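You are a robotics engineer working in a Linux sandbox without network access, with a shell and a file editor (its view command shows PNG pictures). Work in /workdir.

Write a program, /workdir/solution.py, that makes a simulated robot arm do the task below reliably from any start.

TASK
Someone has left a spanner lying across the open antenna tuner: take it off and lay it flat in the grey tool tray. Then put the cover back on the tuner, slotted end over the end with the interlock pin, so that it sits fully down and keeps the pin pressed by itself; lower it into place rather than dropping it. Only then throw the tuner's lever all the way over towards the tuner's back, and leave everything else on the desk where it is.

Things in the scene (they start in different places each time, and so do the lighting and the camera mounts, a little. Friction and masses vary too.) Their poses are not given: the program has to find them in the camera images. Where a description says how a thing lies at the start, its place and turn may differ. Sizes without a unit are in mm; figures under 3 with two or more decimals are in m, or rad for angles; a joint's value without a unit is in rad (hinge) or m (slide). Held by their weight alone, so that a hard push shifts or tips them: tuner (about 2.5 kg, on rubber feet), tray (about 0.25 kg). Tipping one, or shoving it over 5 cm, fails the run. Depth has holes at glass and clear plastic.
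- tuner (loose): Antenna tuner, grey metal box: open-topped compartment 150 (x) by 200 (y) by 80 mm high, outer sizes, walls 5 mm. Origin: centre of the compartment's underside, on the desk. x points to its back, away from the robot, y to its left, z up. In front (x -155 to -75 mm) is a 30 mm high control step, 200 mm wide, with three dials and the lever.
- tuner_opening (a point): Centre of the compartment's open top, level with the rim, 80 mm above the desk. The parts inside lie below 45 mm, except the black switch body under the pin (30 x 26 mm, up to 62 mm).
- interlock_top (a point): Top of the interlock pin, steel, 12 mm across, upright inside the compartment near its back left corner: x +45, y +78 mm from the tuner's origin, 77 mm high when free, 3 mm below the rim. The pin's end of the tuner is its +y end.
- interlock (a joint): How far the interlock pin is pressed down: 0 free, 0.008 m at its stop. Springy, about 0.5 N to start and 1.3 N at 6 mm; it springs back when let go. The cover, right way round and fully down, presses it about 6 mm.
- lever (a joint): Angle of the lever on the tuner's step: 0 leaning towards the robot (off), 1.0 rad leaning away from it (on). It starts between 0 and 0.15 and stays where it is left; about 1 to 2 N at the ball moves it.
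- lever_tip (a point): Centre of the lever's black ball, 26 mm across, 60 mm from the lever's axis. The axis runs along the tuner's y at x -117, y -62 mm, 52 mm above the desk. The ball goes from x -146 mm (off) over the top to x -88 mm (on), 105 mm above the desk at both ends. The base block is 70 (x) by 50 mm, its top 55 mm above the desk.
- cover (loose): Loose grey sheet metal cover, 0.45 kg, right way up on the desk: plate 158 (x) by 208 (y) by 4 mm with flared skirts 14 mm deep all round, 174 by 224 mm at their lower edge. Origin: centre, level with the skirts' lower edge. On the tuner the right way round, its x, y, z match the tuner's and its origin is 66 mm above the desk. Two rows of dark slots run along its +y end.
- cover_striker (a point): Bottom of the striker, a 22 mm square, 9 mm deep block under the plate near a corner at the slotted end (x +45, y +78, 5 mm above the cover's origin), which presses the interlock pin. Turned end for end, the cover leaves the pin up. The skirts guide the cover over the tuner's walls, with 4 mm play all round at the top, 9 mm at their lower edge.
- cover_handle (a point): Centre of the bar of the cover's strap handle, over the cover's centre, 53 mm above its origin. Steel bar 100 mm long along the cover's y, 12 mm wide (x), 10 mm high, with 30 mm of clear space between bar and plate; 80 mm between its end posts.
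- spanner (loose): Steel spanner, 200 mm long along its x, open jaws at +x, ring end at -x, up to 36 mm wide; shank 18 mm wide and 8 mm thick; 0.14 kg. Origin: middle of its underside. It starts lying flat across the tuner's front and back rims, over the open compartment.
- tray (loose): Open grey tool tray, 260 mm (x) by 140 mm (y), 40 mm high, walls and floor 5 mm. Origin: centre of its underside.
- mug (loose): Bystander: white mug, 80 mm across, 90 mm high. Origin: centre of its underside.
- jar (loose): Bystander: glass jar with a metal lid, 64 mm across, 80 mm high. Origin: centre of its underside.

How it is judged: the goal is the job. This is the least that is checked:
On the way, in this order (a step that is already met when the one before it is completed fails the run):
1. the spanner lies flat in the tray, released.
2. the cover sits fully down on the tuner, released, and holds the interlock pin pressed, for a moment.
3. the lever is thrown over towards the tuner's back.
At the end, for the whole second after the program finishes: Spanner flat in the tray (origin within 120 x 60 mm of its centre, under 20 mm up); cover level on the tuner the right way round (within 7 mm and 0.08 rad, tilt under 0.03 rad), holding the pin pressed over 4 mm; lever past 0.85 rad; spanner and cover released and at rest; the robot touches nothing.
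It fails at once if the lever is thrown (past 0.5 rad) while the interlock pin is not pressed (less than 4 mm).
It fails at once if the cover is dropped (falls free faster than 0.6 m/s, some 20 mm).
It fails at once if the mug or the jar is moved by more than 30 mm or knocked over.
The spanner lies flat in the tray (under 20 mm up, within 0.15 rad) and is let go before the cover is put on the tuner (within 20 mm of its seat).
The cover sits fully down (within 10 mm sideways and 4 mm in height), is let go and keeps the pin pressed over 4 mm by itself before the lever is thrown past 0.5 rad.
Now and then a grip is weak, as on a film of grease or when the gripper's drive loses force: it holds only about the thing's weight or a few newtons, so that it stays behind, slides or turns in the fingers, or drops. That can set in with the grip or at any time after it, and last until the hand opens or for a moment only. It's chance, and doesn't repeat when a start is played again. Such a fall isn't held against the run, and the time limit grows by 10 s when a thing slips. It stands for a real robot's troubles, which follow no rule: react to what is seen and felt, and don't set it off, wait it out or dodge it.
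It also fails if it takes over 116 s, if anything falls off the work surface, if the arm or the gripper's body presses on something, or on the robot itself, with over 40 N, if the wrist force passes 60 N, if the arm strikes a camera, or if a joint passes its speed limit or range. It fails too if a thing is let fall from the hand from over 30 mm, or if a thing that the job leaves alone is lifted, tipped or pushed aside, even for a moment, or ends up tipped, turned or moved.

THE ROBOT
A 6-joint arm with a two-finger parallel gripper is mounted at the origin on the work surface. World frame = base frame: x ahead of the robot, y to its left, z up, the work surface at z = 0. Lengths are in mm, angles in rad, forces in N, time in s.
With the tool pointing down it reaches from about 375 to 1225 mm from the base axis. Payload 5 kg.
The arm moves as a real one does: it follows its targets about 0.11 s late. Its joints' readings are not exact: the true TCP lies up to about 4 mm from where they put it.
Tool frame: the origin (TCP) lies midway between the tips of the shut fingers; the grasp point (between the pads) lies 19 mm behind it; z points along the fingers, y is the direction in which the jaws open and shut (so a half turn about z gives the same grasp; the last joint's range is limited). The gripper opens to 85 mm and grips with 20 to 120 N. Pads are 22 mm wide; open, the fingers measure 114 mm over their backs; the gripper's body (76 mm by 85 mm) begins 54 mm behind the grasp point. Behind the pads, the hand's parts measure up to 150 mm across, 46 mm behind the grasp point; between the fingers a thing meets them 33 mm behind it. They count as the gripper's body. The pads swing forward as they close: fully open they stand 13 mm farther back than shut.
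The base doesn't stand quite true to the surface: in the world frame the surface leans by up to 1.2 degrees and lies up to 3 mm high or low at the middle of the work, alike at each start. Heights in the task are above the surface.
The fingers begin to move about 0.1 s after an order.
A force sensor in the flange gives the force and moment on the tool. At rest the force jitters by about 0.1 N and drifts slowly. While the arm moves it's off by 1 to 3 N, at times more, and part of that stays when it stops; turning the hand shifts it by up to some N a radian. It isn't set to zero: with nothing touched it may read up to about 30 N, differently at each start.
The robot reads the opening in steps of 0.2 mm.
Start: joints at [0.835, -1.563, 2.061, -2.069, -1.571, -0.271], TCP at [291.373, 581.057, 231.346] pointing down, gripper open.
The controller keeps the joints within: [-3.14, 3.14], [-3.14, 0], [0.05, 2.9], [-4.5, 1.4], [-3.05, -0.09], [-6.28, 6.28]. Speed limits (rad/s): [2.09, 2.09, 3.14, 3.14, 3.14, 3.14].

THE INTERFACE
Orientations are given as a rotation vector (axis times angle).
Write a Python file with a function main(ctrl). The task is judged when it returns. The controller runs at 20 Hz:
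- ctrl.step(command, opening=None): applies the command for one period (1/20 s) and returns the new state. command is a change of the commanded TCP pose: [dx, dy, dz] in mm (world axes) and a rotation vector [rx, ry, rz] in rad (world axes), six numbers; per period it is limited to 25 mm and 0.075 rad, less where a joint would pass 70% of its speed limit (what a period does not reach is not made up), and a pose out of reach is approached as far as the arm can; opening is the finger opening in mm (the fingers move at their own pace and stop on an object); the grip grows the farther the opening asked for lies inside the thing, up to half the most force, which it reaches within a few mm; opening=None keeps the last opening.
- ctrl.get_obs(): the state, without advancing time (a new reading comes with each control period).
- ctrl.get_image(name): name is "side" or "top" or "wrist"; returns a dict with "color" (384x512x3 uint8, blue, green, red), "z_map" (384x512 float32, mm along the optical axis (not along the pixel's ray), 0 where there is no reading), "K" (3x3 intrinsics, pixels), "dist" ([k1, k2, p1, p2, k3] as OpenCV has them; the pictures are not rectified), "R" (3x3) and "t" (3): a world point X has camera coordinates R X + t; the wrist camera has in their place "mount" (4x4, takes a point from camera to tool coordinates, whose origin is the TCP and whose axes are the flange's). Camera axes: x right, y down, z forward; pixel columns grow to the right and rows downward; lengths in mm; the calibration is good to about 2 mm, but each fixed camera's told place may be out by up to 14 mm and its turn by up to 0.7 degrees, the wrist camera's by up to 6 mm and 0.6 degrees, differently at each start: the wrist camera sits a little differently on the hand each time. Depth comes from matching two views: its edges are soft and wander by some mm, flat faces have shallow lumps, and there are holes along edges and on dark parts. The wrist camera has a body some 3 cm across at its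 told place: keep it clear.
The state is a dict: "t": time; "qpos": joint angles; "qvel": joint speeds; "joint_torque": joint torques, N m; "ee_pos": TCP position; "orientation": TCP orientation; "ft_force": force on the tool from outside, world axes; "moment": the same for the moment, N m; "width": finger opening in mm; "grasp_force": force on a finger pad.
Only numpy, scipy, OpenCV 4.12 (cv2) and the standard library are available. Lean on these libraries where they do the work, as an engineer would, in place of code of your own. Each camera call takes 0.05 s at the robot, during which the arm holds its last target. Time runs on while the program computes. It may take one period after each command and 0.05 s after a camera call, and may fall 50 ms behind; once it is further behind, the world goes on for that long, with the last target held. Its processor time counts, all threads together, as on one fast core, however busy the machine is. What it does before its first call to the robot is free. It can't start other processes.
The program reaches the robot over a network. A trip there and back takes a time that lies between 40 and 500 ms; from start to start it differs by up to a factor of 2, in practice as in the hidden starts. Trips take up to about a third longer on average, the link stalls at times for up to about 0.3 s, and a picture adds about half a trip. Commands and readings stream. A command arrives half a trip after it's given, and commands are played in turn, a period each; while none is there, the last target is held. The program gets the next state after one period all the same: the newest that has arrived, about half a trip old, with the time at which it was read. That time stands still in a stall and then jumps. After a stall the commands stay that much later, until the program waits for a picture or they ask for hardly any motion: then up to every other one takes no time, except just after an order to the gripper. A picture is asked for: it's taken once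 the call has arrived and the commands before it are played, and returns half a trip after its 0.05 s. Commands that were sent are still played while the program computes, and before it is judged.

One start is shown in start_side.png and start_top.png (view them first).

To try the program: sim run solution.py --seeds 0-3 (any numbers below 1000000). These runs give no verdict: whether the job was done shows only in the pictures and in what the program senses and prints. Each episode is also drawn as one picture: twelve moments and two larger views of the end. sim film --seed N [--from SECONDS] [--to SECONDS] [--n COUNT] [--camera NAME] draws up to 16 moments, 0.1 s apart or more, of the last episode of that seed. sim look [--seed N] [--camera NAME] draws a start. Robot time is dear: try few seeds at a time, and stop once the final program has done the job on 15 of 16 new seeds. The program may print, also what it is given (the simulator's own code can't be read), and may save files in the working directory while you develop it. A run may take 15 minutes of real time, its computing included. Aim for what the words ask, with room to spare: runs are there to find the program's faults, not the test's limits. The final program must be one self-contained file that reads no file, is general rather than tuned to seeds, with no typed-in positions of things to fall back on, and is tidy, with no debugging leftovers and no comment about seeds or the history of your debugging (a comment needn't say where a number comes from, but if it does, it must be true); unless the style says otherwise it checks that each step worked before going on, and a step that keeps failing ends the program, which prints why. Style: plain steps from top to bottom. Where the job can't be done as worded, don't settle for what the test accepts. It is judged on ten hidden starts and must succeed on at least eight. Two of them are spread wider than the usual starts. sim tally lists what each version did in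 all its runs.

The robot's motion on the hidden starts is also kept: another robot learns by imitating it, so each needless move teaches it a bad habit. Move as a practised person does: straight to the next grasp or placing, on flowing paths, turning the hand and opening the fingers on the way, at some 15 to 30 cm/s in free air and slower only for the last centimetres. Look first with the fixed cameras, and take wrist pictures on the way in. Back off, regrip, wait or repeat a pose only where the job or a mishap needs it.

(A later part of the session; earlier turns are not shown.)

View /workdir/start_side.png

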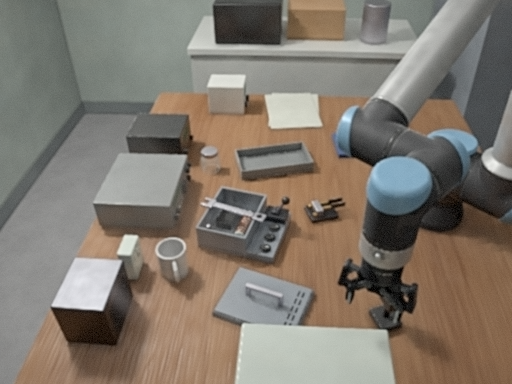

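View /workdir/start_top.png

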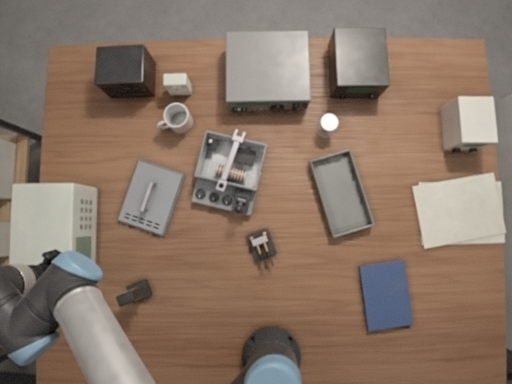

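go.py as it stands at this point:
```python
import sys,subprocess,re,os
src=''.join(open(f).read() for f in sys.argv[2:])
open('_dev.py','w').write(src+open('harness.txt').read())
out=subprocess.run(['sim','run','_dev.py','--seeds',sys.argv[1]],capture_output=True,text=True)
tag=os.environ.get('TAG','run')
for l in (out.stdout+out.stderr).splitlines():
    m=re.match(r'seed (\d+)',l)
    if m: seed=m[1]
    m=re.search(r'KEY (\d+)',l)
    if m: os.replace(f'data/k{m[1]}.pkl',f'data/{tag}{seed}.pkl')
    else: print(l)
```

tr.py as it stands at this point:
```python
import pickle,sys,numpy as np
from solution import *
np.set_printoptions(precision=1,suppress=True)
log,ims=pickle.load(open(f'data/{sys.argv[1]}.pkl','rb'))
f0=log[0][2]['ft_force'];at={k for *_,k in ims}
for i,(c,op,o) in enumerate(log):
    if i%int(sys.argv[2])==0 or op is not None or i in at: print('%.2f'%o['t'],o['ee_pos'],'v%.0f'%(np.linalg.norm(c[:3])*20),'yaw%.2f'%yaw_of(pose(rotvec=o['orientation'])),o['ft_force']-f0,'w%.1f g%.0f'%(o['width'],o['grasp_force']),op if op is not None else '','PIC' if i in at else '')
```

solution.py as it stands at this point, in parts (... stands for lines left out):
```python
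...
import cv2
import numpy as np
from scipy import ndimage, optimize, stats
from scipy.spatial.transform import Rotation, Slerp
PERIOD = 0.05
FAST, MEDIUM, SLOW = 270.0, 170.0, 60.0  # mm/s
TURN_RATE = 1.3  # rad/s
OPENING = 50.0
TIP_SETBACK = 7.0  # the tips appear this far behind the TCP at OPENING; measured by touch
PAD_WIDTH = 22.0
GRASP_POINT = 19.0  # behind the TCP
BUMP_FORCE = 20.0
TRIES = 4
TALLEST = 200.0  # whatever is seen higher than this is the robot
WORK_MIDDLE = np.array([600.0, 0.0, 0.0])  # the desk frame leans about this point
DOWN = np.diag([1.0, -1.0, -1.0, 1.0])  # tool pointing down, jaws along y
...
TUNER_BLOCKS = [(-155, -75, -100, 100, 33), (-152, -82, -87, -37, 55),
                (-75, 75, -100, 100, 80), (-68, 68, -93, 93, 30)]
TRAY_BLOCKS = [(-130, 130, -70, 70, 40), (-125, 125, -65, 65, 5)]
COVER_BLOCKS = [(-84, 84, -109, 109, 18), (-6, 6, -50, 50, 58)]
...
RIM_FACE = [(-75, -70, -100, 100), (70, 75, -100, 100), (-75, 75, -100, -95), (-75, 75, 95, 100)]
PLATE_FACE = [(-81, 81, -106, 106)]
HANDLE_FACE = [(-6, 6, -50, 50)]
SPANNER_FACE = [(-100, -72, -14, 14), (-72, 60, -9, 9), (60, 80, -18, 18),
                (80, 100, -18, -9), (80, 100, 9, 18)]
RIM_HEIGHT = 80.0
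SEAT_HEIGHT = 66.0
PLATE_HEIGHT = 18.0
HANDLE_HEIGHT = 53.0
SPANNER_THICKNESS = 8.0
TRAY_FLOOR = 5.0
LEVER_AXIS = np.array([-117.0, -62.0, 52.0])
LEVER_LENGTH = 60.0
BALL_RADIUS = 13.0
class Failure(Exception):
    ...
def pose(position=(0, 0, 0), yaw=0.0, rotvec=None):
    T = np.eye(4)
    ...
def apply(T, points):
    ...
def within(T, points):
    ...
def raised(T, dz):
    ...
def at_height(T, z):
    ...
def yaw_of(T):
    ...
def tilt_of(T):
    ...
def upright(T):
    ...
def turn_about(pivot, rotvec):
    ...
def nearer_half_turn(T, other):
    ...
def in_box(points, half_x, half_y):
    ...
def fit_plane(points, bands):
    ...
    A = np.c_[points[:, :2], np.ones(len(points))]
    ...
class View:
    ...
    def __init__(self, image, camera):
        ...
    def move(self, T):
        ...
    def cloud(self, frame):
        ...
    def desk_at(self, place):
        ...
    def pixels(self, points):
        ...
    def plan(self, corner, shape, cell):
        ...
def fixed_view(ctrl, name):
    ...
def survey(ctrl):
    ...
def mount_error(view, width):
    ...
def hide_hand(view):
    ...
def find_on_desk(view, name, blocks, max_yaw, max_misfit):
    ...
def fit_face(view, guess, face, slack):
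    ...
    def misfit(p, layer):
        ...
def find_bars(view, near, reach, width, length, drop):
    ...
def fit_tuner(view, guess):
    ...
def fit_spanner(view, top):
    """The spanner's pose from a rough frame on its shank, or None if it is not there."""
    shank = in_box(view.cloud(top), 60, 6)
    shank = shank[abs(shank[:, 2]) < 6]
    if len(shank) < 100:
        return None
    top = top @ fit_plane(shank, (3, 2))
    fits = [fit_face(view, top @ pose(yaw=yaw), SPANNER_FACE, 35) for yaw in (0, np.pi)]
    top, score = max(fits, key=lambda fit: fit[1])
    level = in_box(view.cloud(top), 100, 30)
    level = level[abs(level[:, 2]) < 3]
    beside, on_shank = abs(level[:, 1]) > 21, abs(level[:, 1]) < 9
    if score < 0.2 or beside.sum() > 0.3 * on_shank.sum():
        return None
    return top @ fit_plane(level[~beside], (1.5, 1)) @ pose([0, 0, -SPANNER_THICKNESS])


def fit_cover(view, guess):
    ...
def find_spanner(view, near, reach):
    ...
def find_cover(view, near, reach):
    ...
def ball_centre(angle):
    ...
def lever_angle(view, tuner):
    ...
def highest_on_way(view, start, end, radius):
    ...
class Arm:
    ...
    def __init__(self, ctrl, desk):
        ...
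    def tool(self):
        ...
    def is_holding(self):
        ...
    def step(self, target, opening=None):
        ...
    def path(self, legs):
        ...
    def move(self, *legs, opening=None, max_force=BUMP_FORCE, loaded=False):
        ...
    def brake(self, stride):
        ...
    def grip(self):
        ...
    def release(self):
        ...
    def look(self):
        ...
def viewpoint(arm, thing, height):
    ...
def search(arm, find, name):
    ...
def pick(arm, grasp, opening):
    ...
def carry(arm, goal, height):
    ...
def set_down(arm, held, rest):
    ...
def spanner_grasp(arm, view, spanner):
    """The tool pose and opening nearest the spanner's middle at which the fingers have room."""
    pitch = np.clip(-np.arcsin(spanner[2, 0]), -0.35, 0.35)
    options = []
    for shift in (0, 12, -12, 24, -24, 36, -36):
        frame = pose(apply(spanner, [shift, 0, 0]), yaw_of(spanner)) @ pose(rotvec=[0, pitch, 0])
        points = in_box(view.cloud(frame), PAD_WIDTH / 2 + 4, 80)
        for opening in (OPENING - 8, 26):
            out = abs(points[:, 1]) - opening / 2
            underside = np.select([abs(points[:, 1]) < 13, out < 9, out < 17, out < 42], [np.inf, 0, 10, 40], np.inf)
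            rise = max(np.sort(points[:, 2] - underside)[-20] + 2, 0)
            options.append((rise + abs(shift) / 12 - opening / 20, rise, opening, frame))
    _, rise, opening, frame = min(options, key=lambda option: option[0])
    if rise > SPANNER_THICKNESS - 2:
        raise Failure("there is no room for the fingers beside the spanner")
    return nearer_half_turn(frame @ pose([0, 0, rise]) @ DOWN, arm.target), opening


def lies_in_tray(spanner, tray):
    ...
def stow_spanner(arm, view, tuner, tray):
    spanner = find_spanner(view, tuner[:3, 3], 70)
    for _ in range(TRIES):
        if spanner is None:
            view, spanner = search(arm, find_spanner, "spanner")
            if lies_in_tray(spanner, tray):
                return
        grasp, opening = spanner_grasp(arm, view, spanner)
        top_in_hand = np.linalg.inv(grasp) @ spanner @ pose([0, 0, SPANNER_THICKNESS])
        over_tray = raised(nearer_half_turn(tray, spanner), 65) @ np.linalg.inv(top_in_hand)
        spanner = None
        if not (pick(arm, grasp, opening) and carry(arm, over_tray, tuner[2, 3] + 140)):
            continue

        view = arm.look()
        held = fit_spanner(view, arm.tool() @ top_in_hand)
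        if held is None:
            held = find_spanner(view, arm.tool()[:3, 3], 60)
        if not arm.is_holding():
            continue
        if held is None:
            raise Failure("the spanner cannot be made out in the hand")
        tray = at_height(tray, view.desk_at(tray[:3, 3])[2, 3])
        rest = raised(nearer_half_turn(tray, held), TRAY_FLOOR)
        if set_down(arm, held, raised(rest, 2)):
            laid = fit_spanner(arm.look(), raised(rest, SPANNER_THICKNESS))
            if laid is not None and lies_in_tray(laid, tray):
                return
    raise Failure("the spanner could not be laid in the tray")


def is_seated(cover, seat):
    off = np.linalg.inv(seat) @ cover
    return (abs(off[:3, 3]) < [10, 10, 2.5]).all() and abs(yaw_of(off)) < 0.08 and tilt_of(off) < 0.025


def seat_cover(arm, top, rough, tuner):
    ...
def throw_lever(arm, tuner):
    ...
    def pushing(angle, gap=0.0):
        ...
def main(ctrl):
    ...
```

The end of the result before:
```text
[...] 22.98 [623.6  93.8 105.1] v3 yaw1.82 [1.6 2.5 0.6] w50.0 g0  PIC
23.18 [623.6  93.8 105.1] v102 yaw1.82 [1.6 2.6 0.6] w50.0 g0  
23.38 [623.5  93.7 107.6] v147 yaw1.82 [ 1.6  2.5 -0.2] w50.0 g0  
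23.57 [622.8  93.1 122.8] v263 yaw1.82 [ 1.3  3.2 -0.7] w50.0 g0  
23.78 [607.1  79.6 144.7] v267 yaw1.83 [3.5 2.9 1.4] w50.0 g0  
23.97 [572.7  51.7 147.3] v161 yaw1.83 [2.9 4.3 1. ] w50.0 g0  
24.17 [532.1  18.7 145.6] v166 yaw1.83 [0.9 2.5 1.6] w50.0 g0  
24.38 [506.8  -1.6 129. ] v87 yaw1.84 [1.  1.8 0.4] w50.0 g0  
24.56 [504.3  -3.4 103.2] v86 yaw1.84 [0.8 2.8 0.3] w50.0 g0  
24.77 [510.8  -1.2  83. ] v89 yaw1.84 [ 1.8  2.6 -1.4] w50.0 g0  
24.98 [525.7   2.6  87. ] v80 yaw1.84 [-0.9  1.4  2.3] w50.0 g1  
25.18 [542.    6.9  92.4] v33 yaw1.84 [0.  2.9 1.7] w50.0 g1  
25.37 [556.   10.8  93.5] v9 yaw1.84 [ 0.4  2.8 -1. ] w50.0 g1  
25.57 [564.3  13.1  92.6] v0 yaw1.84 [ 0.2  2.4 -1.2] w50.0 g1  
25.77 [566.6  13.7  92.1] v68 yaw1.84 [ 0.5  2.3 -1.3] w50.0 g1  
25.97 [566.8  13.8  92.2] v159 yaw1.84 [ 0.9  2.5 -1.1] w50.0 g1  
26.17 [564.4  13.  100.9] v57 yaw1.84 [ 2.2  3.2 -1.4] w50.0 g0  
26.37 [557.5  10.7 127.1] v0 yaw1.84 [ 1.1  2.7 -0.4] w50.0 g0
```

```bash
cd /workdir; python3 - <<'E'
s=open('solution.py').read()
s=s.replace("[10, 10, 2.5]).all() and abs(yaw_of(off)) < 0.08 and tilt_of(off) < 0.025","[9, 9, 2.0]).all() and abs(yaw_of(off)) < 0.08 and tilt_of(off) < 0.04")
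s=s.replace("if score < 0.2 or beside","if score < 0.15 or beside").replace("spanner), 65)","spanner), 85)")
open('solution.py','w').write(s)
E
python3 go.py 4-11 solution.py dbg.py | grep -v "the spanner lies\|the cover is\|drawn\|printed\|end t"
```

```text
seed 4: ran (29.05 s, 1.08 s of it while the program computed)
  peaks (forces smoothed over 0.04 s; joint_speed as a share of its limit): {'wrist_N': 5.96, 'joint_speed': 0.34}
    [4:0.34][5:0.45][5:0.63] grasp [ 0. -0.  0.] 42.0 [590.07  88.75  81.4 ] tilt 0.00
    [5:0.27][5:0.23] setdown True [-0.09  1.59 69.43] yaw -0.000 tilt 0.003
    [5:0.41][5:0.34] intray True [-1.51 -0.51  4.71] yaw -0.011 tilt 0.004
    [1:0.83][1:0.41][1:0.51][1:0.23] setdown True [-0.48  1.06 39.92] yaw 0.003 tilt 0.001
    [1:0.52][1:0.31] seated True [ 0.22 -0.06 -0.24] yaw 0.000 tilt 0.014
     lever 1.01
    the lever is thrown
seed 5: ran (28.46 s, 1.27 s of it while the program computed)
  peaks (forces smoothed over 0.04 s; joint_speed as a share of its limit): {'wrist_N': 6.78, 'joint_speed': 0.29}
    [4:0.36][5:0.49][5:0.65] grasp [ 0. -0.  0.] 42.0 [643.46   3.54  80.39] tilt 0.00
    [5:0.29][5:0.24] setdown True [-0.13  0.08 70.56] yaw -0.001 tilt 0.003
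    [5:0.40][5:0.33] intray True [0.   0.09 4.97] yaw -0.001 tilt 0.004
    [1:0.82][1:0.47][1:0.51][1:0.20] setdown True [-0.04 -0.84 40.51] yaw -0.011 tilt 0.002
    [1:0.52][1:0.30] seated True [-0.05  1.29  0.5 ] yaw -0.000 tilt 0.008
     lever 0.98
    the lever is thrown
seed 6: ran (32.28 s, 1.21 s of it while the program computed)
  peaks (forces smoothed over 0.04 s; joint_speed as a share of its limit): {'wrist_N': 7.8, 'joint_speed': 0.28}
    [4:0.36][5:0.52][5:0.64] grasp [ 0. -0.  0.] 42.0 [622.84 -40.53  80.14] tilt 0.01
    [5:0.30][5:0.24] setdown True [-1.61  1.58 67.35] yaw -0.001 tilt 0.005
    [5:0.43][5:0.36] intray True [ 0.03 -0.05  4.78] yaw -0.000 tilt 0.002
    [1:0.83][1:0.48][1:0.52][1:0.22] setdown True [-0.4   0.39 39.82] yaw -0.000 tilt 0.000
    [1:0.54][1:0.32] seated True [-0.05  0.04 -0.36] yaw 0.000 tilt 0.006
     lever 0.98
    the lever is thrown
seed 7: ran (31.47 s, 1.18 s of it while the program computed)
  peaks (forces smoothed over 0.04 s; joint_speed as a share of its limit): {'wrist_N': 6.71, 'joint_speed': 0.54}
    [4:0.39][5:0.63][5:0.47] grasp [0. 0. 0.] 42.0 [637.92 130.07  81.84] tilt 0.00
    [5:0.29][5:0.25] setdown True [-0.16  0.7  69.99] yaw -0.007 tilt 0.002
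    [5:0.43][5:0.37] intray True [-0.02  0.    5.26] yaw -0.000 tilt 0.003
    [1:0.85][1:0.43][1:0.52][1:0.23] setdown True [-0.02 -0.83 40.32] yaw 0.008 tilt 0.002
    [1:0.54][1:0.32] seated True [-0.57 -0.25  0.28] yaw -0.007 tilt 0.003
     lever 0.97
    the lever is thrown
seed 8: ran (33.13 s, 1.12 s of it while the program computed)
  peaks (forces smoothed over 0.04 s; joint_speed as a share of its limit): {'wrist_N': 6.52, 'joint_speed': 0.34}
    [4:0.26][5:0.59][5:0.43] grasp [0. 0. 0.] 42.0 [ 601.87 -161.19   81.81] tilt 0.00
    [5:0.33][5:0.27] setdown True [ 0.1   0.12 70.42] yaw -0.000 tilt 0.002
    [5:0.44][5:0.38] intray True [-0.01  0.12  4.65] yaw -0.002 tilt 0.002
    [1:0.84][1:0.37][1:0.52][1:0.21] setdown True [ 1.18 -1.04 39.9 ] yaw 0.002 tilt 0.001
    [1:0.55][1:0.32] seated True [-1.45  0.02 -0.3 ] yaw -0.001 tilt 0.004
     lever 0.99
    the lever is thrown
seed 9: ran (29.91 s, 1.18 s of it while the program computed)
  peaks (forces smoothed over 0.04 s; joint_speed as a share of its limit): {'wrist_N': 5.26, 'joint_speed': 0.33}
    [4:0.28][5:0.60][5:0.44] grasp [0. 0. 0.] 42.0 [676.9   18.9   83.23] tilt 0.00
    [5:0.30][5:0.25] setdown True [-0.12  1.19 71.47] yaw -0.000 tilt 0.003
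    [5:0.45][5:0.38] intray True [ 0.31 -0.01  4.83] yaw 0.000 tilt 0.000
    [1:0.85][1:0.36][1:0.52][1:0.20] setdown True [-0.27 -2.68 40.42] yaw 0.000 tilt 0.003
    [1:0.54][1:0.33] seated True [-0.06 -0.14  0.35] yaw -0.000 tilt 0.010
     lever 0.98
    the lever is thrown
seed 10: ran (29.87 s, 1.11 s of it while the program computed)
  peaks (forces smoothed over 0.04 s; joint_speed as a share of its limit): {'wrist_N': 6.49, 'joint_speed': 0.29}
    [4:0.29][5:0.58][5:0.47] grasp [-0.  0.  0.] 42.0 [642.36 -74.6   82.65] tilt 0.00
    [5:0.30][5:0.25] setdown True [-0.07  1.63 69.01] yaw -0.000 tilt 0.003
    [5:0.44][5:0.38] intray True [-0.02 -0.51  4.9 ] yaw -0.011 tilt 0.010
    [1:0.85][1:0.42][1:0.53][1:0.23] setdown True [-0.33 -0.18 40.19] yaw -0.000 tilt 0.002
    [1:0.55][1:0.34] seated True [0.33 0.1  0.1 ] yaw 0.001 tilt 0.016
     lever 0.98
    the lever is thrown
seed 11: ran (30.32 s, 1.23 s of it while the program computed)
  peaks (forces smoothed over 0.04 s; joint_speed as a share of its limit): {'wrist_N': 7.4, 'joint_speed': 0.33}
    [4:0.40][5:0.41][5:0.50] grasp [0. 0. 0.] 42.0 [586.    56.37  80.7 ] tilt 0.01
    [5:0.31][5:0.25] setdown True [-1.54  0.04 70.73] yaw -0.000 tilt 0.009
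    [5:0.41][5:0.34] intray True [-0.03 -0.01  4.96] yaw -0.000 tilt 0.004
    [1:0.85][1:0.30][1:0.53][1:0.21] setdown True [ 0.9   0.25 40.4 ] yaw -0.002 tilt 0.002
    [1:0.55][1:0.31] seated True [-0.51 -0.04  0.18] yaw -0.001 tilt 0.008
     lever 0.99
    the lever is thrown
8 run
```

```bash
cd /workdir; cat > inj.tpl <<'E'

_solution=main
class _Loosen:
    def __init__(s,c):
        s.c=c;s.n=0;s.k=None;s.get_obs=c.get_obs;s.get_image=c.get_image
        s.at=int(np.random.default_rng(int(abs(c.get_obs()['ft_force'][0])*1e3)).integers(LO,HI));print('loosen at',s.at)
    def step(s,cmd,opening=None):
        if opening==0:
            s.n+=1
            if s.n==WHICH: s.k=0
        elif opening is not None: s.k=None
        if s.k is not None and (s.k or np.abs(cmd).max()>1e-3):
            s.k+=1
            if s.k==s.at: opening=(20,14)[WHICH-1]
            if s.k==s.at+6: opening=0
        return s.c.step(cmd,opening)
def main(ctrl): _solution(_Loosen(ctrl))
E
cat > inj.sh <<'E'
sed "s/WHICH/$2/g;s/LO,HI/$3,$4/" inj.tpl > inj.py
TAG=i$2_ python3 go.py $1 solution.py dbg.py inj.py | grep -v "the spanner lies\|the cover is seated\|printed\|end t"
E
bash inj.sh 0-5 1 1 52
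```

```text
seed 0: ran (34.55 s, 1.44 s of it while the program computed)
  peaks (forces smoothed over 0.04 s; joint_speed as a share of its limit): {'wrist_N': 10.09, 'joint_speed': 0.31}
    loosen at 14
    [4:0.34][5:0.48][5:0.65] grasp [ 0. -0.  0.] 42.0 [605.65 -42.44  80.97] tilt 0.00
    looking for the spanner again
    [5:0.48][5:0.60] intray False [  71.53 -226.37   79.4 ] yaw -0.174 tilt 0.002
     grasp [ 0.  0. -0.] 42.0 [590.16  38.99  79.92] tilt 0.00
    [5:0.29][5:0.24] setdown True [-0.13  1.5  72.32] yaw -0.000 tilt 0.005
    [5:0.46][5:0.39] intray True [1.51 0.01 5.38] yaw 0.000 tilt 0.002
    [1:0.87][1:0.47][1:0.55][1:0.23] setdown True [-0.5  1.1 36.3] yaw 0.012 tilt 0.014
    [1:0.57][1:0.41] seated True [ 0.05 -0.6   0.48] yaw 0.000 tilt 0.014
     lever 0.98
    the lever is thrown
seed 1: ran (34.33 s, 1.4 s of it while the program computed)
  peaks (forces smoothed over 0.04 s; joint_speed as a share of its limit): {'wrist_N': 5.92, 'joint_speed': 0.56}
    loosen at 5
    [4:0.26][5:0.66][5:0.49] grasp [0. 0. 0.] 42.0 [630.16  78.64  80.99] tilt 0.00
    looking for the spanner again
    [5:0.59][5:0.42] intray False [ 35.81 389.56  81.1 ] yaw 0.302 tilt 0.005
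     grasp [-0.  0.  0.] 42.0 [628.53  78.98  82.09] tilt 0.00
    [5:0.31][5:0.26] setdown True [ 1.34  0.82 67.67] yaw -0.008 tilt 0.004
    [5:0.43][5:0.38] intray True [-0.   -0.01  4.65] yaw -0.000 tilt 0.001
    [1:0.85][1:0.34][1:0.52][1:0.22] setdown True [ 0.12 -0.47 39.76] yaw 0.009 tilt 0.005
    [1:0.54][1:0.31] seated True [-1.55 -0.22 -0.33] yaw -0.000 tilt 0.013
     lever 0.99
    the lever is thrown
seed 2: ran (32.87 s, 1.25 s of it while the program computed)
  peaks (forces smoothed over 0.04 s; joint_speed as a share of its limit): {'wrist_N': 6.81, 'joint_speed': 0.31}
    loosen at 50
    [4:0.26][5:0.53][5:0.64] grasp [ 0. -0.  0.] 42.0 [598.67  77.81  81.79] tilt 0.00
    [5:0.29][5:0.24] setdown True [-1.58  0.11 70.07] yaw -0.001 tilt 0.001
    looking for the spanner again
    [5:0.76][5:0.57] intray True [  0.36 -39.34   5.39] yaw -0.002 tilt 0.005
    [1:0.84][1:0.33][1:0.53][1:0.23] setdown True [-0.53 -0.12 40.16] yaw -0.000 tilt 0.005
    [1:0.55][1:0.34] seated True [-0.16 -0.17  0.06] yaw -0.000 tilt 0.009
     lever 0.97
    the lever is thrown
seed 3: ran (33.79 s, 1.38 s of it while the program computed)
  peaks (forces smoothed over 0.04 s; joint_speed as a share of its limit): {'wrist_N': 6.49, 'joint_speed': 0.27}
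    loosen at 8
    [4:0.28][5:0.46][5:0.60] grasp [-0. -0.  0.] 42.0 [561.77 -47.47  81.49] tilt 0.00
    looking for the spanner again
    [5:0.51][5:0.59] intray False [-109.64 -314.99   81.66] yaw -0.451 tilt 0.013
     grasp [0. 0. 0.] 42.0 [561.16 -40.2   83.1 ] tilt 0.01
    [5:0.28][5:0.24] setdown True [ 2.8   1.6  64.95] yaw 0.000 tilt 0.017
    [5:0.45][5:0.39] intray True [-1.43 -0.15  4.73] yaw 0.002 tilt 0.004
    [1:0.83][1:0.35][1:0.52][1:0.22] setdown True [-0.27 -0.15 39.98] yaw -0.001 tilt 0.001
    [1:0.54][1:0.36] seated True [-0.4  -0.22 -0.17] yaw -0.008 tilt 0.010
     lever 1.00
    the lever is thrown
seed 4: ran (35.19 s, 1.29 s of it while the program computed)
  peaks (forces smoothed over 0.04 s; joint_speed as a share of its limit): {'wrist_N': 8.29, 'joint_speed': 0.34}
    loosen at 19
    [4:0.26][5:0.45][5:0.63] grasp [ 0. -0.  0.] 42.0 [589.98  88.91  81.18] tilt 0.00
    looking for the spanner again
    [5:0.59][5:0.79] intray False [ 38.42 250.35   0.18] yaw -0.128 tilt 0.009
     grasp [ 0.   -0.03  4.1 ] 42.0 [538.53 -51.69   1.29] tilt 0.01
    [5:0.29][5:0.25] setdown True [ 4.53  1.6  68.96] yaw -0.001 tilt 0.008
    [5:0.44][5:0.37] intray True [-0.05 -1.37  4.85] yaw 0.003 tilt 0.005
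    [1:0.83][1:0.33][1:0.51][1:0.21] setdown True [-0.75  0.1  39.98] yaw 0.006 tilt 0.001
    [1:0.52][1:0.31] seated True [ 0.22  0.22 -0.27] yaw -0.000 tilt 0.014
     lever 1.01
    the lever is thrown
seed 5: ran (33.81 s, 1.43 s of it while the program computed)
  peaks (forces smoothed over 0.04 s; joint_speed as a share of its limit): {'wrist_N': 7.81, 'joint_speed': 0.3}
    loosen at 21
    [4:0.36][5:0.49][5:0.65] grasp [ 0. -0.  0.] 42.0 [643.46   3.54  80.39] tilt 0.00
    looking for the spanner again
    [5:0.57][5:0.79] intray False [   3.32 -194.6    -0.29] yaw -0.308 tilt 0.004
     grasp [-24.    -0.01   3.86] 26 [594.01 170.67  -0.4 ] tilt 0.00
    [5:0.31][5:0.30] setdown True [ 4.47  0.03 70.25] yaw -0.000 tilt 0.007
    [5:0.44][5:0.42] intray True [-0.01  0.02  5.01] yaw -0.000 tilt 0.003
    [1:0.82][1:0.45][1:0.51][1:0.21] setdown True [-0.16  0.25 40.54] yaw -0.013 tilt 0.002
    [1:0.52][1:0.28] seated True [-0.04 -0.2   0.53] yaw -0.000 tilt 0.008
     lever 0.98
    the lever is thrown
seed 0 drawn, picture: /workdir/pics/film_34_0.png
seed 1 drawn, picture: /workdir/pics/film_34_1.png
seed 2 drawn, picture: /workdir/pics/film_34_2.png
seed 3 drawn, picture: /workdir/pics/film_34_3.png
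seed 4 drawn, picture: /workdir/pics/film_34_4.png
seed 5 drawn, picture: /workdir/pics/film_34_5.png
6 run
```

```bash
cd /workdir; sed -i 's/underside)\[-20\] + 2, 0)/underside)[-20] + 1, 0)/' solution.py; python3 tr.py i1_0 2 | awk '$1>21 && $1<27.5' | cut -c1-100 | awk 'NR%2'; bash inj.sh 6-9 1 22 33 | grep -v drawn; bash inj.sh 0-5 2 14 50
```

```text
21.07 [ 481.9 -281.3  175.6] v246 yaw-0.54 [ 4.4 -6.6  1.5] w36.0 g0  
21.28 [ 491.8 -286.5  141.8] v173 yaw-0.55 [ 4.  -4.9  1.1] w36.0 g0  
21.49 [ 503.2 -292.2   93.1] v95 yaw-0.56 [ 3.7 -7.  -0.8] w36.0 g0  
21.69 [ 506.2 -293.    57.3] v21 yaw-0.56 [ 3.4 -6.6  0.3] w36.0 g0  
21.90 [ 506.4 -292.6   36.2] v0 yaw-0.56 [ 4.1 -6.8  0.1] w36.0 g0 0.0 
22.10 [ 506.5 -292.6   30.7] v0 yaw-0.56 [ 4.  -6.9  0.5] w36.0 g0  
22.15 [ 506.5 -292.6   30.4] v0 yaw-0.56 [ 4.  -6.7  0. ] w36.0 g0  
22.50 [ 506.6 -292.7   30.4] v0 yaw-0.56 [ 3.3 -5.8  3.3] w10.9 g59  
22.67 [ 506.6 -292.7   30.4] v86 yaw-0.56 [ 3.  -6.   3.4] w10.9 g59  
22.90 [ 506.4 -292.5   30.7] v212 yaw-0.56 [ 4.3 -6.2 -5.8] w10.9 g58  
23.08 [ 505.9 -292.3   41.5] v216 yaw-0.56 [ 3.7 -6.7 -6.8] w10.9 g58  
23.27 [ 505.9 -293.    74.2] v185 yaw-0.56 [ 3.5 -7.2 -6.2] w10.9 g58  
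23.48 [ 505.7 -293.7  120.7] v161 yaw-0.56 [ 4.6 -6.6 -5.7] w10.4 g64  
23.69 [ 507.1 -290.2  160.7] v186 yaw-0.53 [ 1.6 -8.7 -3.8] w10.4 g64  
23.89 [ 515.  -266.6  175.2] v186 yaw-0.35 [ 4.3 -6.5 -5.1] w10.4 g64  
24.06 [ 524.4 -237.8  176.4] v186 yaw-0.14 [ 3.5 -4.4 -6.7] w10.4 g64  
24.06 [ 524.4 -237.8  176.4] v186 yaw-0.14 [ 3.5 -4.4 -6.7] w10.4 g64  
24.44 [ 541.9 -184.9  177.2] v186 yaw0.24 [ 2.5 -3.6 -5.1] w10.4 g64  
24.68 [ 552.5 -154.1  177.8] v186 yaw0.47 [ 1.9 -0.8 -4.9] w10.4 g64  
24.88 [ 563.8 -120.4  178.3] v155 yaw0.72 [ 1.2 -0.1 -5. ] w10.4 g64  
25.10 [577.1 -80.8 179. ] v131 yaw1.02 [-0.3  0.3 -6. ] w10.4 g64  
25.29 [588.4 -47.2 179.4] v32 yaw1.26 [-0.7  0.2 -5. ] w10.4 g64  
25.50 [597.6 -20.3 170.6] v0 yaw1.46 [-1.3  1.4 -4.4] w10.4 g64  
26.28 [599.4 -14.1 141.9] v14 yaw1.50 [-2.4  0.3 -4.8] w10.4 g64  
26.48 [599.4 -14.1 141.9] v83 yaw1.50 [-2.4  0.2 -4.7] w10.4 g64  
26.64 [599.5 -14.2 140.1] v60 yaw1.50 [-2.5  0.5 -4.4] w10.4 g64  
26.85 [599.4 -15.  127.1] v25 yaw1.49 [-4.   0.1 -5.4] w10.4 g64  
26.92 [599.3 -15.1 122. ] v0 yaw1.49 [-2.3  0.6 -5.8] w10.4 g64  
27.18 [599.2 -15.  108.4] v0 yaw1.49 [-2.3  0.6 -4.8] w10.4 g64  
27.37 [599.5 -15.  106.8] v0 yaw1.49 [-1.9  0.8 -3.4] w10.4 g64  
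seed 6: ran (38.8 s, 1.32 s of it while the program computed)
  peaks (forces smoothed over 0.04 s; joint_speed as a share of its limit): {'wrist_N': 7.3, 'joint_speed': 0.28}
    loosen at 23
    [4:0.36][5:0.52][5:0.64] grasp [-0.  0.  0.] 42.0 [623.18 -40.49  81.46] tilt 0.00
    looking for the spanner again
    [5:0.82][5:0.62] intray False [ -36.78 -206.15    1.83] yaw -0.142 tilt 0.003
     grasp [0.   0.01 3.18] 42.0 [607.3  168.9    3.11] tilt 0.00
    [5:0.29][5:0.24] setdown True [-1.59  1.48 66.25] yaw -0.000 tilt 0.002
    [5:0.45][5:0.37] intray True [0.02 0.   4.8 ] yaw 0.000 tilt 0.002
    [1:0.83][1:0.46][1:0.53][1:0.19] setdown True [-0.38 -1.27 36.48] yaw 0.001 tilt 0.001
    [1:0.56][1:0.35] seated True [-0.08  1.45 -0.32] yaw -0.000 tilt 0.006
     lever 0.98
    the lever is thrown
seed 7: ran (37.78 s, 1.35 s of it while the program computed)
  peaks (forces smoothed over 0.04 s; joint_speed as a share of its limit): {'wrist_N': 6.73, 'joint_speed': 0.54}
    loosen at 23
    [4:0.37][5:0.60][5:0.44] grasp [0. 0. 0.] 42.0 [637.96 130.21  82.36] tilt 0.00
    looking for the spanner again
    [5:0.78][5:0.59] intray False [ 42.18 253.23  -0.2 ] yaw 0.002 tilt 0.008
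     grasp [0.   0.02 3.18] 42.0 [604.24 -77.46   1.77] tilt 0.01
    [5:0.30][5:0.25] setdown True [ 1.41  1.31 70.01] yaw -0.006 tilt 0.004
    [5:0.46][5:0.39] intray True [-0.03 -0.01  5.37] yaw -0.000 tilt 0.004
    [1:0.85][1:0.38][1:0.52][1:0.23] setdown True [-0.47 -0.19 40.32] yaw 0.000 tilt 0.003
    [1:0.55][1:0.31] seated True [-0.11 -0.03  0.3 ] yaw -0.001 tilt 0.004
     lever 0.97
    the lever is thrown
seed 8: ran (32.41 s, 1.23 s of it while the program computed)
  peaks (forces smoothed over 0.04 s; joint_speed as a share of its limit): {'wrist_N': 6.41, 'joint_speed': 0.34}
    loosen at 24
    [4:0.24][5:0.61][5:0.45] grasp [0. 0. 0.] 42.0 [ 601.43 -161.24   82.32] tilt 0.00
    [5:0.45][5:0.38]looking for the spanner again
    [5:0.76][5:0.58] intray True [ 5.36 -0.54  5.1 ] yaw 0.140 tilt 0.009
    [1:0.84][1:0.41][1:0.52][1:0.21] setdown True [ 1.17  0.34 39.89] yaw -0.000 tilt 0.001
    [1:0.55][1:0.32] seated True [-1.35  0.01 -0.3 ] yaw 0.000 tilt 0.004
     lever 1.00
    the lever is thrown
seed 9: ran (35.64 s, 1.37 s of it while the program computed)
  peaks (forces smoothed over 0.04 s; joint_speed as a share of its limit): {'wrist_N': 7.83, 'joint_speed': 0.33}
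    loosen at 26
    [4:0.29][5:0.59][5:0.43] grasp [0. 0. 0.] 42.0 [676.89  19.32  83.77] tilt 0.00
    looking for the spanner again
    [5:0.78][5:0.63] intray False [  96.94 -232.55   -1.49] yaw 0.093 tilt 0.010
     grasp [ 0.   -0.03  2.65] 42.0 [528.01 219.16   1.83] tilt 0.01
    [5:0.28][5:0.24] setdown True [ 1.17  1.12 72.2 ] yaw -0.011 tilt 0.010
    [5:0.45][5:0.39] intray True [-0.   -0.02  5.27] yaw -0.000 tilt 0.003
    [1:0.85][1:0.36][1:0.53][1:0.21] setdown True [-0.28 -1.06 40.47] yaw -0.000 tilt 0.002
    [1:0.54][1:0.31] seated True [-0.06 -0.13  0.29] yaw -0.000 tilt 0.010
     lever 0.98
    the lever is thrown
4 run
seed 0: ran (34.55 s, 1.35 s of it while the program computed)
  peaks (forces smoothed over 0.04 s; joint_speed as a share of its limit): {'wrist_N': 6.96, 'joint_speed': 0.31}
    loosen at 23
    [4:0.36][5:0.47][5:0.64] grasp [ 0. -0. -0.] 42.0 [605.72 -42.5   80.69] tilt 0.00
    [5:0.29][5:0.24] setdown True [ 1.29  1.77 71.42] yaw -0.020 tilt 0.000
    [5:0.45][5:0.39] intray True [-0.01 -0.98  5.14] yaw 0.013 tilt 0.003
    [1:0.86][1:0.42]looking for the cover again
    [1:0.83][1:0.43] seated False [ -61.03 -212.42  -64.77] yaw -1.448 tilt 0.007
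    [1:0.54][1:0.26] setdown True [-0.55  1.88 39.99] yaw 0.001 tilt 0.006
    [1:0.56][1:0.37] seated True [ 0.05 -0.24  0.48] yaw 0.000 tilt 0.015
     lever 0.98
    the lever is thrown
seed 1: ran (34.81 s, 1.41 s of it while the program computed)
  peaks (forces smoothed over 0.04 s; joint_speed as a share of its limit): {'wrist_N': 6.72, 'joint_speed': 0.56}
    loosen at 16
    [4:0.28][5:0.65][5:0.48] grasp [ 0. -0.  0.] 42.0 [630.17  78.66  82.5 ] tilt 0.00
    [5:0.30][5:0.26] setdown True [-0.06  0.05 68.68] yaw -0.000 tilt 0.001
    [5:0.45][5:0.39] intray True [-0.01  0.5   4.53] yaw -0.006 tilt 0.001
    [1:0.85][1:0.33]looking for the cover again
    [1:0.84][1:0.36] seated False [-107.35  361.57  -66.57] yaw -1.885 tilt 0.002
    [1:0.52][1:0.20] setdown True [-0.49 -1.2  38.75] yaw 0.000 tilt 0.009
    [1:0.54][1:0.33] seated True [-0.41 -0.8  -0.3 ] yaw 0.011 tilt 0.013
     lever 1.00
    the lever is thrown
seed 2: ran (35.88 s, 1.49 s of it while the program computed)
  peaks (forces smoothed over 0.04 s; joint_speed as a share of its limit): {'wrist_N': 6.79, 'joint_speed': 0.3}
    loosen at 49
    [4:0.27][5:0.52][5:0.62] grasp [0. 0. 0.] 42.0 [598.28  77.84  81.87] tilt 0.00
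    [5:0.29][5:0.25] setdown True [-0.62  0.11 70.06] yaw -0.002 tilt 0.002
    [5:0.43][5:0.36] intray True [-0.02 -0.    4.83] yaw 0.000 tilt 0.002
    [1:0.84][1:0.40][1:0.51][1:0.00]looking for the cover again
    [1:0.78][1:0.45] seated False [ -2.9  -30.77   6.45] yaw -0.039 tilt 0.078
    [1:0.52][1:0.21] setdown True [ 0.99 -2.85 39.82] yaw -0.000 tilt 0.003
    [1:0.54][1:0.34] seated True [-1.67  1.13  0.04] yaw -0.000 tilt 0.010
     lever 0.97
    the lever is thrown
seed 3: ran (34.0 s, 1.44 s of it while the program computed)
  peaks (forces smoothed over 0.04 s; joint_speed as a share of its limit): {'wrist_N': 6.48, 'joint_speed': 0.27}
    loosen at 19
    [4:0.27][5:0.47][5:0.59] grasp [0. 0. 0.] 42.0 [561.7  -47.44  79.77] tilt 0.01
    [5:0.29][5:0.24] setdown True [-0.17  1.37 66.54] yaw 0.001 tilt 0.003
    [5:0.44][5:0.37] intray True [ 0.02 -0.1   4.83] yaw -0.003 tilt 0.004
    [1:0.83][1:0.39]looking for the cover again
    [1:0.68][1:0.31] seated False [-116.84 -269.93  -66.9 ] yaw -0.554 tilt 0.004
    [1:0.52][1:0.23] setdown True [ 1.13  0.12 38.67] yaw -0.001 tilt 0.003
    [1:0.54][1:0.34] seated True [-1.36  0.37 -0.14] yaw -0.016 tilt 0.010
     lever 1.00
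    the lever is thrown
seed 4: ran (33.86 s, 1.35 s of it while the program computed)
  peaks (forces smoothed over 0.04 s; joint_speed as a share of its limit): {'wrist_N': 5.96, 'joint_speed': 0.34}
    loosen at 26
    [4:0.26][5:0.46][5:0.64] grasp [ 0. -0.  0.] 42.0 [590.46  88.64  81.4 ] tilt 0.01
    looking for the spanner again
    [5:0.47][5:0.57] intray False [ 63.08 398.54  80.39] yaw -0.233 tilt 0.007
     grasp [0. 0. 0.] 42.0 [588.02  90.28  81.73] tilt 0.01
    [5:0.28][5:0.24] setdown True [ 1.35  1.59 69.52] yaw -0.015 tilt 0.011
    [5:0.40][5:0.35] intray True [ 0.06 -0.57  5.12] yaw 0.007 tilt 0.006
    [1:0.83][1:0.42][1:0.50][1:0.21] setdown True [-0.39  1.2  39.95] yaw 0.000 tilt 0.003
    [1:0.52][1:0.31] seated True [ 0.23  0.06 -0.23] yaw -0.000 tilt 0.014
     lever 1.00
    the lever is thrown
seed 5: ran (26.56 s, 1.49 s of it while the program computed)
  peaks (forces smoothed over 0.04 s; joint_speed as a share of its limit): {'wrist_N': 7.14, 'joint_speed': 0.29}
    loosen at 28
    [4:0.36][5:0.50][5:0.65] grasp [0. 0. 0.] 42.0 [643.37   3.57  80.39] tilt 0.00
    [5:0.29][5:0.24] setdown True [ 0.02  0.09 70.55] yaw -0.001 tilt 0.003
    [5:0.40][5:0.33] intray True [-0.13  0.97  4.99] yaw -0.011 tilt 0.003
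    [1:0.83][1:0.43]looking for the cover again
    [1:0.02][1:0.00][1:0.61][1:0.00]stopped: the cover cannot be found
seed 0 drawn, picture: /workdir/pics/film_44_0.png
seed 1 drawn, picture: /workdir/pics/film_44_1.png
seed 2 drawn, picture: /workdir/pics/film_44_2.png
seed 3 drawn, picture: /workdir/pics/film_44_3.png
seed 4 drawn, picture: /workdir/pics/film_44_4.png
seed 5 drawn, picture: /workdir/pics/film_44_5.png
6 run
```

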